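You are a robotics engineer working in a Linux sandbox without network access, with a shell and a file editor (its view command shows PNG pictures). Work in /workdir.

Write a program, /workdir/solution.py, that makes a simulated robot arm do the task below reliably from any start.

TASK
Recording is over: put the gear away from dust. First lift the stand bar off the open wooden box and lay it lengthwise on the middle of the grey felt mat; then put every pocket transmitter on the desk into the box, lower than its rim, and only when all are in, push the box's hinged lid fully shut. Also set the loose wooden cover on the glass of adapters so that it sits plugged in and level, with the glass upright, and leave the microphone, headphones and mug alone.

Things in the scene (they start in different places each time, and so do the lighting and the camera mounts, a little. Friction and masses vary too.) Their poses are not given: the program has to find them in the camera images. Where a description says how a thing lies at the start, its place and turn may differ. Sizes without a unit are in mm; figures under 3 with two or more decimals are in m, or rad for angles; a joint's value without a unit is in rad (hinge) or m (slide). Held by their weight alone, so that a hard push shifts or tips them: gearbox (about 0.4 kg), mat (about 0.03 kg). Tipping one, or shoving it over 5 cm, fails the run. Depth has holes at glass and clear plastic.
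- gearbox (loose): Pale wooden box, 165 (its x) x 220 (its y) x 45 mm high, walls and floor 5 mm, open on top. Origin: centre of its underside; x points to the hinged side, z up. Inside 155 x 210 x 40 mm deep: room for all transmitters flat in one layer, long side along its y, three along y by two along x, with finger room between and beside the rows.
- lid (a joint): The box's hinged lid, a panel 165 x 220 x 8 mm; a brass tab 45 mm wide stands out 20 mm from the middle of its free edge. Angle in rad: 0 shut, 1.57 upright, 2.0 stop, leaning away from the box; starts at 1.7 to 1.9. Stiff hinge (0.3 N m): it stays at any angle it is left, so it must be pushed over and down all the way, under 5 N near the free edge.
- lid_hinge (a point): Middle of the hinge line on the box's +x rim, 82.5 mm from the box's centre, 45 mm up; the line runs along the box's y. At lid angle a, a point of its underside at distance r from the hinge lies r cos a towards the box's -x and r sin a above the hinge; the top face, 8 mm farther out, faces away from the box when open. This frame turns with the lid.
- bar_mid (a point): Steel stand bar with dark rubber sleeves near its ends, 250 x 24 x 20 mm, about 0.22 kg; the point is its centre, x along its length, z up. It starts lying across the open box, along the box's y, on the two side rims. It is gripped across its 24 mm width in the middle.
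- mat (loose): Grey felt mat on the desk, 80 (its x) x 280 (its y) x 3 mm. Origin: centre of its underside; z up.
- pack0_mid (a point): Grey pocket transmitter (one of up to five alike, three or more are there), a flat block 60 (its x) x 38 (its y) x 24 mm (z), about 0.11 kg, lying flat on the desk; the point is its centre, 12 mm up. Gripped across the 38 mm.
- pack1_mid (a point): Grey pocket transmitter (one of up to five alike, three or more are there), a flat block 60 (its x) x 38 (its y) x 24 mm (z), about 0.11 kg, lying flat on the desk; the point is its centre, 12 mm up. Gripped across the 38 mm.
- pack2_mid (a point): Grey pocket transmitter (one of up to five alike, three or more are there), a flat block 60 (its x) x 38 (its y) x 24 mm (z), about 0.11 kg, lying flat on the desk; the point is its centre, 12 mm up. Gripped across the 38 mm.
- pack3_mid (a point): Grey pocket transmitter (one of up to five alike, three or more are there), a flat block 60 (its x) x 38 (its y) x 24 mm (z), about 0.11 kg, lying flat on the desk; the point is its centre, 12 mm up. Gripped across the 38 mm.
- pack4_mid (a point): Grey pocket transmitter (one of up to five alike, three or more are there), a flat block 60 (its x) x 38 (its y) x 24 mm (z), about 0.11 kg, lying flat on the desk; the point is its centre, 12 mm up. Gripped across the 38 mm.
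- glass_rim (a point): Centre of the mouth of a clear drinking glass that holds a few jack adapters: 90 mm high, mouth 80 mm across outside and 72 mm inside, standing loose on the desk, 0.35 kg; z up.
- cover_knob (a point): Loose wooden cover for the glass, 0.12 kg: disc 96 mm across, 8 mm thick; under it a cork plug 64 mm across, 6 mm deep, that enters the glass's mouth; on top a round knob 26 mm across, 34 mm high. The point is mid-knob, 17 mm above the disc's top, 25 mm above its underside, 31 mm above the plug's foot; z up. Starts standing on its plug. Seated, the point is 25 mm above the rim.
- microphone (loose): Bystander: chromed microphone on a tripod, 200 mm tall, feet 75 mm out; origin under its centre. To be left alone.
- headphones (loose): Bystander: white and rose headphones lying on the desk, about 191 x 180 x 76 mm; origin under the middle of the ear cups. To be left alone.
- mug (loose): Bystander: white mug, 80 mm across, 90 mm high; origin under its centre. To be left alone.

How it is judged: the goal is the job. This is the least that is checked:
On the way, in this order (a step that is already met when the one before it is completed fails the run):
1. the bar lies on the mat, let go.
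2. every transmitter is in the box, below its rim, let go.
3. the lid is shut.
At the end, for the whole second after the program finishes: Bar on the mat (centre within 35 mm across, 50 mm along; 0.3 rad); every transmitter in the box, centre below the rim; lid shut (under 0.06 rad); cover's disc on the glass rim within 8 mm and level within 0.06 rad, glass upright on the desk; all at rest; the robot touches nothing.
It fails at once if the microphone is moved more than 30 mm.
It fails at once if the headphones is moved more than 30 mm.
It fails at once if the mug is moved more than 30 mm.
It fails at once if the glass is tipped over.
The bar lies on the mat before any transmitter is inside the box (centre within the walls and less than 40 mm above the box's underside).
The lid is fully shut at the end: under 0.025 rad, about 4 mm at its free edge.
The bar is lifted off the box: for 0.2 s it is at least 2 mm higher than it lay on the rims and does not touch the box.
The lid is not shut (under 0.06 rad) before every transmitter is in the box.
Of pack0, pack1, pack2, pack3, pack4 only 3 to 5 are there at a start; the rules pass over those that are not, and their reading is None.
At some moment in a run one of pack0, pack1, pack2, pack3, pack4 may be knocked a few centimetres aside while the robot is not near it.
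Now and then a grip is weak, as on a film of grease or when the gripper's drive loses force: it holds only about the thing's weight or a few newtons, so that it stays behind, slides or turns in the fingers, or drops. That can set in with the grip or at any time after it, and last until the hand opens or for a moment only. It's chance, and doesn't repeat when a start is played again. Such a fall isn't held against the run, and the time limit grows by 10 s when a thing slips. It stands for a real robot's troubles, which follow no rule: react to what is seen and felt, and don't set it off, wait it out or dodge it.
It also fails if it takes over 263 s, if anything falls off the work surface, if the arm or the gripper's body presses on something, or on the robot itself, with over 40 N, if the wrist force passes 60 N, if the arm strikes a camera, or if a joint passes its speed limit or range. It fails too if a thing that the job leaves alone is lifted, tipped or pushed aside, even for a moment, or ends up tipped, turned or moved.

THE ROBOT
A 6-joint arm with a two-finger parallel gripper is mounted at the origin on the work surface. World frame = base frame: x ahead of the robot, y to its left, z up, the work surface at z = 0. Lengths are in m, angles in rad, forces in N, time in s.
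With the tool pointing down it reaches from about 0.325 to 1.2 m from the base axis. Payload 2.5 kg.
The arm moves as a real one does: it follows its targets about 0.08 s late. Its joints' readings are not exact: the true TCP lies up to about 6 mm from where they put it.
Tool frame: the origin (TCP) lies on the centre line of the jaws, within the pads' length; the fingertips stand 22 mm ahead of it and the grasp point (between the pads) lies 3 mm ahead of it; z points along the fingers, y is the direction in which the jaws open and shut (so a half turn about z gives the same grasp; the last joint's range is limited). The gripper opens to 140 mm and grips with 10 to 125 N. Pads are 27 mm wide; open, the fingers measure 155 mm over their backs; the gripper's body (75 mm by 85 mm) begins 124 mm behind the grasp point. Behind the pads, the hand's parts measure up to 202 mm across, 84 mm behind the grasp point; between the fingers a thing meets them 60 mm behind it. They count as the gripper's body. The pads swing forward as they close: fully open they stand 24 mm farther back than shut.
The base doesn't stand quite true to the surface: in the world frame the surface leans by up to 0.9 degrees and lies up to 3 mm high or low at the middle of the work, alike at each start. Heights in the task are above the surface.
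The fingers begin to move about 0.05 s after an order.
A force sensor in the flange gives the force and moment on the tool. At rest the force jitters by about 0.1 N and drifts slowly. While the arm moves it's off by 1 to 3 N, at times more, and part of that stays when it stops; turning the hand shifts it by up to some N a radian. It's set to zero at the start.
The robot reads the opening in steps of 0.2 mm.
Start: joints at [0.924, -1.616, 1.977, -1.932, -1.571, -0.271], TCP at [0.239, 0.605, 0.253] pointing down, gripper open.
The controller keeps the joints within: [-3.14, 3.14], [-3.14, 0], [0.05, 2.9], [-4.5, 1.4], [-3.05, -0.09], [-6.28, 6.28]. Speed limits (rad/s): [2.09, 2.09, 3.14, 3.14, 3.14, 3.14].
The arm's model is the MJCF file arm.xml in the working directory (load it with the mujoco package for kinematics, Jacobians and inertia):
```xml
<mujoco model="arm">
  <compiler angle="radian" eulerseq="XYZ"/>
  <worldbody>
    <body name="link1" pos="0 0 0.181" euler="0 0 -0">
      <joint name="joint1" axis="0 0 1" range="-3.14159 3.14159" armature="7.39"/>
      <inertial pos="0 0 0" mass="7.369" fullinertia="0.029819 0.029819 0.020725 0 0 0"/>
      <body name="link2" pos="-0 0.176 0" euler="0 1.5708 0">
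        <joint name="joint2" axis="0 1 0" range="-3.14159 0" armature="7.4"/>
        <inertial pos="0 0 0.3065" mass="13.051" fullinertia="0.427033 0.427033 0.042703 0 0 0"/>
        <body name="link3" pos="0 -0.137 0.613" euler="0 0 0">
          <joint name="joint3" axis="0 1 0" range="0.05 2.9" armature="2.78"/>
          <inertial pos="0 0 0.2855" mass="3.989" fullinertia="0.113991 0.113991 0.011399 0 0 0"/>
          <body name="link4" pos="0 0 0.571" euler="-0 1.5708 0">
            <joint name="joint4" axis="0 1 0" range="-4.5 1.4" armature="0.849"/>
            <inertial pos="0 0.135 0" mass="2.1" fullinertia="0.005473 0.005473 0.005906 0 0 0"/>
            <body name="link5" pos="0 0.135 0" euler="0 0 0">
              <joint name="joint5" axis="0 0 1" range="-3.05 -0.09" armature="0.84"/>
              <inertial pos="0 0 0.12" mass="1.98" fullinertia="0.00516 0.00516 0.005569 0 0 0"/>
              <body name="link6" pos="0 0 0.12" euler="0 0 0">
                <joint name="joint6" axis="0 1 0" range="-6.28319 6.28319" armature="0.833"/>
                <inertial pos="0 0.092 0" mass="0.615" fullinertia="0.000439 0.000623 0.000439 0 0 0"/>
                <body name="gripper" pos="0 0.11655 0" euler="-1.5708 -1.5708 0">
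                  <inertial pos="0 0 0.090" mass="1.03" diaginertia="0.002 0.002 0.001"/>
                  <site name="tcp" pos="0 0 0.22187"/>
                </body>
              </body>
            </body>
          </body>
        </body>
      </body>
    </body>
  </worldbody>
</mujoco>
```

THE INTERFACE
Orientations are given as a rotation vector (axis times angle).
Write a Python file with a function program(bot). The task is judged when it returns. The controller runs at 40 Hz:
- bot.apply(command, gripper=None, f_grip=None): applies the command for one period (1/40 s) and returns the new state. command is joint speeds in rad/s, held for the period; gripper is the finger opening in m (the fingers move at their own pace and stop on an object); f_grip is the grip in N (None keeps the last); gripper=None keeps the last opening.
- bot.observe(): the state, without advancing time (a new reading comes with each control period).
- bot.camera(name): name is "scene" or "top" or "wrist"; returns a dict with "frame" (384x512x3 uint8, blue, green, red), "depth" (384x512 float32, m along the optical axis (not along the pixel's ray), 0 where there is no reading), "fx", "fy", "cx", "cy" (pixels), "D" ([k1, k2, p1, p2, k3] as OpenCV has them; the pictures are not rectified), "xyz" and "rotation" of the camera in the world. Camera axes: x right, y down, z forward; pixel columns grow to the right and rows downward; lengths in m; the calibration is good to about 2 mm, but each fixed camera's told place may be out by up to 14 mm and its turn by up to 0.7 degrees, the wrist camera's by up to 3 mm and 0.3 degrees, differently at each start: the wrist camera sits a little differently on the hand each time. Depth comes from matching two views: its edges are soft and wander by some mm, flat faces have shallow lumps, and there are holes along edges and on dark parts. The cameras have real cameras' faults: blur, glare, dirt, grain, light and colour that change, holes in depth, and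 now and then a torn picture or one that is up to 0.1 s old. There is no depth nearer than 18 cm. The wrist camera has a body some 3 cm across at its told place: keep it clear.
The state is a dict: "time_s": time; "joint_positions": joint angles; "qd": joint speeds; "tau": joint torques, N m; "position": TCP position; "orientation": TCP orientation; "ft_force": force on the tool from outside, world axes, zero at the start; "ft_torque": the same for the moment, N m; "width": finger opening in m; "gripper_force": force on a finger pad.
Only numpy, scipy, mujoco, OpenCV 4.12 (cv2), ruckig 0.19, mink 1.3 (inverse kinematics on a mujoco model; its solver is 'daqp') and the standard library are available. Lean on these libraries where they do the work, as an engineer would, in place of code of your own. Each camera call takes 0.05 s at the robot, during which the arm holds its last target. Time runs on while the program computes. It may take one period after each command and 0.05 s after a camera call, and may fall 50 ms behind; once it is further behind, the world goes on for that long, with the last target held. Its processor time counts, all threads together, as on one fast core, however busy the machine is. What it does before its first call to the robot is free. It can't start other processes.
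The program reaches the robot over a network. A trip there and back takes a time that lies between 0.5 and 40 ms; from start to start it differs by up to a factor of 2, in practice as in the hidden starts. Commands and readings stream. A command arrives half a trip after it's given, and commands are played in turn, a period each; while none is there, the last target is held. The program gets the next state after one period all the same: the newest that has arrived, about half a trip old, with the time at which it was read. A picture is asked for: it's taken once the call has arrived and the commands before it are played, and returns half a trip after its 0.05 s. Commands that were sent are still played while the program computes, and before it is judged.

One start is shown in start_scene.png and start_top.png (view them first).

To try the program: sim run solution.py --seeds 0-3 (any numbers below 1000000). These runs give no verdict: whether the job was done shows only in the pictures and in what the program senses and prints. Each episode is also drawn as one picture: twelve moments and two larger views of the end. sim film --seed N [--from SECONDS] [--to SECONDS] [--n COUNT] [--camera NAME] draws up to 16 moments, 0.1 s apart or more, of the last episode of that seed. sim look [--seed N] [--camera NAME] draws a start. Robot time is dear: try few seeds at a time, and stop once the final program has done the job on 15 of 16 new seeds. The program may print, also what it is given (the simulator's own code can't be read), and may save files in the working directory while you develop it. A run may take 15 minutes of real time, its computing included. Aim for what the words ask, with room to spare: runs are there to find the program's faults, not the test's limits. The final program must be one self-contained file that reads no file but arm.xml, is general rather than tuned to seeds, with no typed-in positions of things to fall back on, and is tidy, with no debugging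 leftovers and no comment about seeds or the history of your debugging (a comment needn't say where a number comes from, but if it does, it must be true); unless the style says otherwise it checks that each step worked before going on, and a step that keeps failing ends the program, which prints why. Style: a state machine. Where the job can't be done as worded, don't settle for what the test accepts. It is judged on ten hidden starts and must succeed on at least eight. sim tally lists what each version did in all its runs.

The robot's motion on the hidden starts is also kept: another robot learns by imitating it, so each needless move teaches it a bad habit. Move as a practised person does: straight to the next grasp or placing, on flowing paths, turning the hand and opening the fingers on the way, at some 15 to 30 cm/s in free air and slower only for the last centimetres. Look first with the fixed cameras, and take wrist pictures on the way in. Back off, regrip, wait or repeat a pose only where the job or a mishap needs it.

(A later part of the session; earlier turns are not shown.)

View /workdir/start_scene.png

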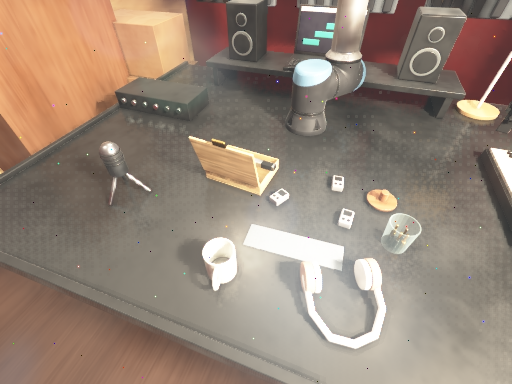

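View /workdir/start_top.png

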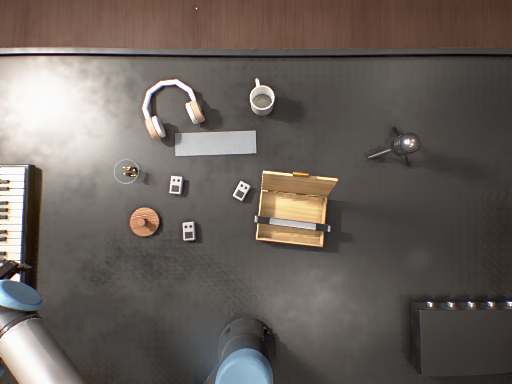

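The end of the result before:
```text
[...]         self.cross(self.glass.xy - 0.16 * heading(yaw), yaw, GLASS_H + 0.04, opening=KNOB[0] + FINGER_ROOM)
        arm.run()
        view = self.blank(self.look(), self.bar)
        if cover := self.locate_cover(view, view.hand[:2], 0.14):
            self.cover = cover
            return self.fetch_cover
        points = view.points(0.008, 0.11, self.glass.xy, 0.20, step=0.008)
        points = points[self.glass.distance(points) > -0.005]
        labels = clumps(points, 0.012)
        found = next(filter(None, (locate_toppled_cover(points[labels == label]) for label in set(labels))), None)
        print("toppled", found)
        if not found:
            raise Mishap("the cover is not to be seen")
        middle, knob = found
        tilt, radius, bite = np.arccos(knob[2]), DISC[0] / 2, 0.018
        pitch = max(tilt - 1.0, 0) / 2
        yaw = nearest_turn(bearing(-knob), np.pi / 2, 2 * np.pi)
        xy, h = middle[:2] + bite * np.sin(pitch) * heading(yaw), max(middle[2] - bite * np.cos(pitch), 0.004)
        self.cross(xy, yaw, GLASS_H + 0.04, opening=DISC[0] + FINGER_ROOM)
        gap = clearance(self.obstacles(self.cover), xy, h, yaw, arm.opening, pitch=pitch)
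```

```bash
cd /workdir && sed -n 1400,1420p solution.py; cat dev/ed.py; cat dev/mk.py; cat dev/rec.py; sim tally | tail -40
```

```text
        gap = clearance(self.obstacles(self.cover), xy, h, yaw, arm.opening, pitch=pitch)
        self.take(Grasp(xy, h, yaw, pitch, DISC[0], FINGER_ROOM, Load(*2 * DISC, radius, radius - bite), gap))
        away = bearing(self.first_cover_spot - self.glass.xy)
        xy, yaw = self.first_cover_spot + 0.03 * heading(away), nearest_turn(away, np.pi / 2, 2 * np.pi)
        self.cross(xy, yaw, GLASS_H + 0.045, self.cover)
        self.line_up(xy, yaw, -pitch)
        arm.touch_down(radius * np.sin(tilt - 2 * pitch) - 0.005, 0.004)
        arm.let_go()
        self.load = None
        return self.seek_cover


def program(bot):
    cv2.setNumThreads(1)
    Job(bot).run()
s=open('solution.py').read()
def rep(x,y):
    global s
    assert s.count(x)==1,(s.count(x),x); s=s.replace(x,y)
def between(a,b,y):
    global s
    i=s.index(a); j=s.index(b,i); s=s[:i]+y+s[j:]
def save(): open('solution.py','w').write(s)
# builds dev/run.py = solution + recorder (+ optional fault injection)
import sys
src=open('solution.py').read().replace('def program(bot):','def real_program(bot):')
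open('dev/run.py','w').write(src+'\nFAULT=%r\n'%(sys.argv[1] if len(sys.argv)>1 else '')+open('dev/rec.py').read())
import pickle, traceback, time as _t
np.set_printoptions(precision=3,suppress=True,linewidth=200)
class Rec:
    def __init__(s,bot): s.bot=bot; s.log=[]; s.pics=[]; s.tag=''; s.job=None; s.ev=[]; s.n={}; s.force=0; s.armed=None
    def observe(s): return s.bot.observe()
    def apply(s,c,g=None,f=None):
        if s.log and s.log[-1][3]['time_s']>130: raise RuntimeError('dev watchdog')
        if s.armed is not None:
            s.armed-=1
            if s.armed<=0: s.armed=None; s.force=4; print('  INJECT drop at',s.job.arm.place)
        if s.force: s.force-=1; g=(s.job.arm.held or .04)+.004
        if s.log and np.linalg.norm(s.log[-1][3]['ft_force']-s.log[max(-20,-len(s.log))][3]['ft_force'])>30: print('  HIGH FORCE',s.tag,s.log[-1][3]['time_s'],s.log[-1][3]['ft_force'])
        st=s.bot.apply(c,g,f); s.log.append((s.tag,np.array(c),g,st,s.job.arm.pose)); return st
    def camera(s,n):
        p=s.bot.camera(n); s.pics.append((s.tag,n,len(s.log),p)); return p
def program(bot):
    cv2.setNumThreads(1)
    r=Rec(bot); job=Job(r); r.job=job
    import random; rnd=random.Random(int(abs(bot.observe()['tau'][0])*1e9))
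    plan={}
    for f in filter(None,FAULT.split(',')):
        nm,k,a,b=f.split(':'); plan[nm,rnd.randint(1,int(k))]=rnd.randint(int(a),int(b))
    def wrap(name):
        fn=getattr(job,name)
        def w():
            r.tag=name; r.n[name]=r.n.get(name,0)+1; r.armed=plan.get((name,r.n[name]))
            r.ev.append((name,job.arm.state['time_s'],len(r.log),len(r.pics),pickle.dumps({k:(v.__dict__ if hasattr(v,'__dict__') else [x.__dict__ for x in v] if isinstance(v,list) else v) for k,v in job.__dict__.items() if k in('box','bar','mat','cover','glass','load','pack','loose','stowed','total','clutter','mount')}),[c.shift for c in job.fixed]))
            return fn()
        w.__name__=name; setattr(job,name,w)
    for n in dir(job):
        if n.split('_')[0] in('survey','fetch','lay','seek','choose','stow','check','shut','seat','inspect','make','right'): wrap(n)
    try: job.run()
    except Exception: print(traceback.format_exc())
    key='%05d'%(int(abs([p for p in r.pics if p[1]=='top'][0][3]['xyz'][0])*1e7)%100000)
    print('KEY',key,' '.join('%s@%.0f'%(e[0],e[1]) for e in r.ev if e[0]!='choose_pack'))
    r.pics=[(*p[:3],dict(p[3],frame=cv2.imencode('.jpg',p[3]['frame'])[1],depth=np.uint16(np.clip(p[3]['depth'],0,3.2)*2e4+.5))) for p in r.pics][:110]
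    pickle.dump(dict(log=r.log,pics=r.pics,ev=r.ev),open(f'data/run{key}.pkl','wb'))
versions 1-5: 16 runs
version 6, dev/run.py: 3 runs, on seeds 2,6,11; peak wrist force 16 N, highest fall 0 mm, largest shift of a thing to be left alone 0 mm
version 7, dev/run.py: 4 runs, on seeds 1,3,6-7; peak wrist force 63 N, highest fall 0 mm, largest shift of a thing to be left alone 0 mm
version 8, dev/exp2.py: 2 runs, on seeds 1,3; peak wrist force 24 N, highest fall 0 mm, largest shift of a thing to be left alone 0 mm
version 9, dev/exp2.py: 2 runs, on seeds 1,3; peak wrist force 4 N, highest fall 0 mm, largest shift of a thing to be left alone 0 mm
version 10, dev/exp2.py: 2 runs, on seeds 1,3; peak wrist force 3 N, highest fall 0 mm, largest shift of a thing to be left alone 0 mm
version 11, dev/exp2.py: 2 runs, on seeds 1,3; peak wrist force 18 N, highest fall 0 mm, largest shift of a thing to be left alone 0 mm
version 12, dev/exp2.py: 1 runs, on seeds 3; peak wrist force 37 N, highest fall 0 mm, largest shift of a thing to be left alone 0 mm
version 13, dev/exp2.py: 2 runs, on seeds 1,3; peak wrist force 18 N, highest fall 0 mm, largest shift of a thing to be left alone 0 mm
version 14, dev/run.py: 4 runs, on seeds 1,3,7-8; peak wrist force 17 N, highest fall 0 mm, largest shift of a thing to be left alone 0 mm
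version 15, dev/run.py: 4 runs, on seeds 20-23; peak wrist force 33 N, highest fall 90 mm, largest shift of a thing to be left alone 1 mm
version 16, dev/run.py: 4 runs, on seeds 21-22,24-25; peak wrist force 72 N, highest fall 72 mm, largest shift of a thing to be left alone 0 mm
version 17, dev/run.py: 4 runs, on seeds 21-22,25-26; peak wrist force 25 N, highest fall 196 mm, largest shift of a thing to be left alone 1 mm
The program as it stands hasn't run.
```

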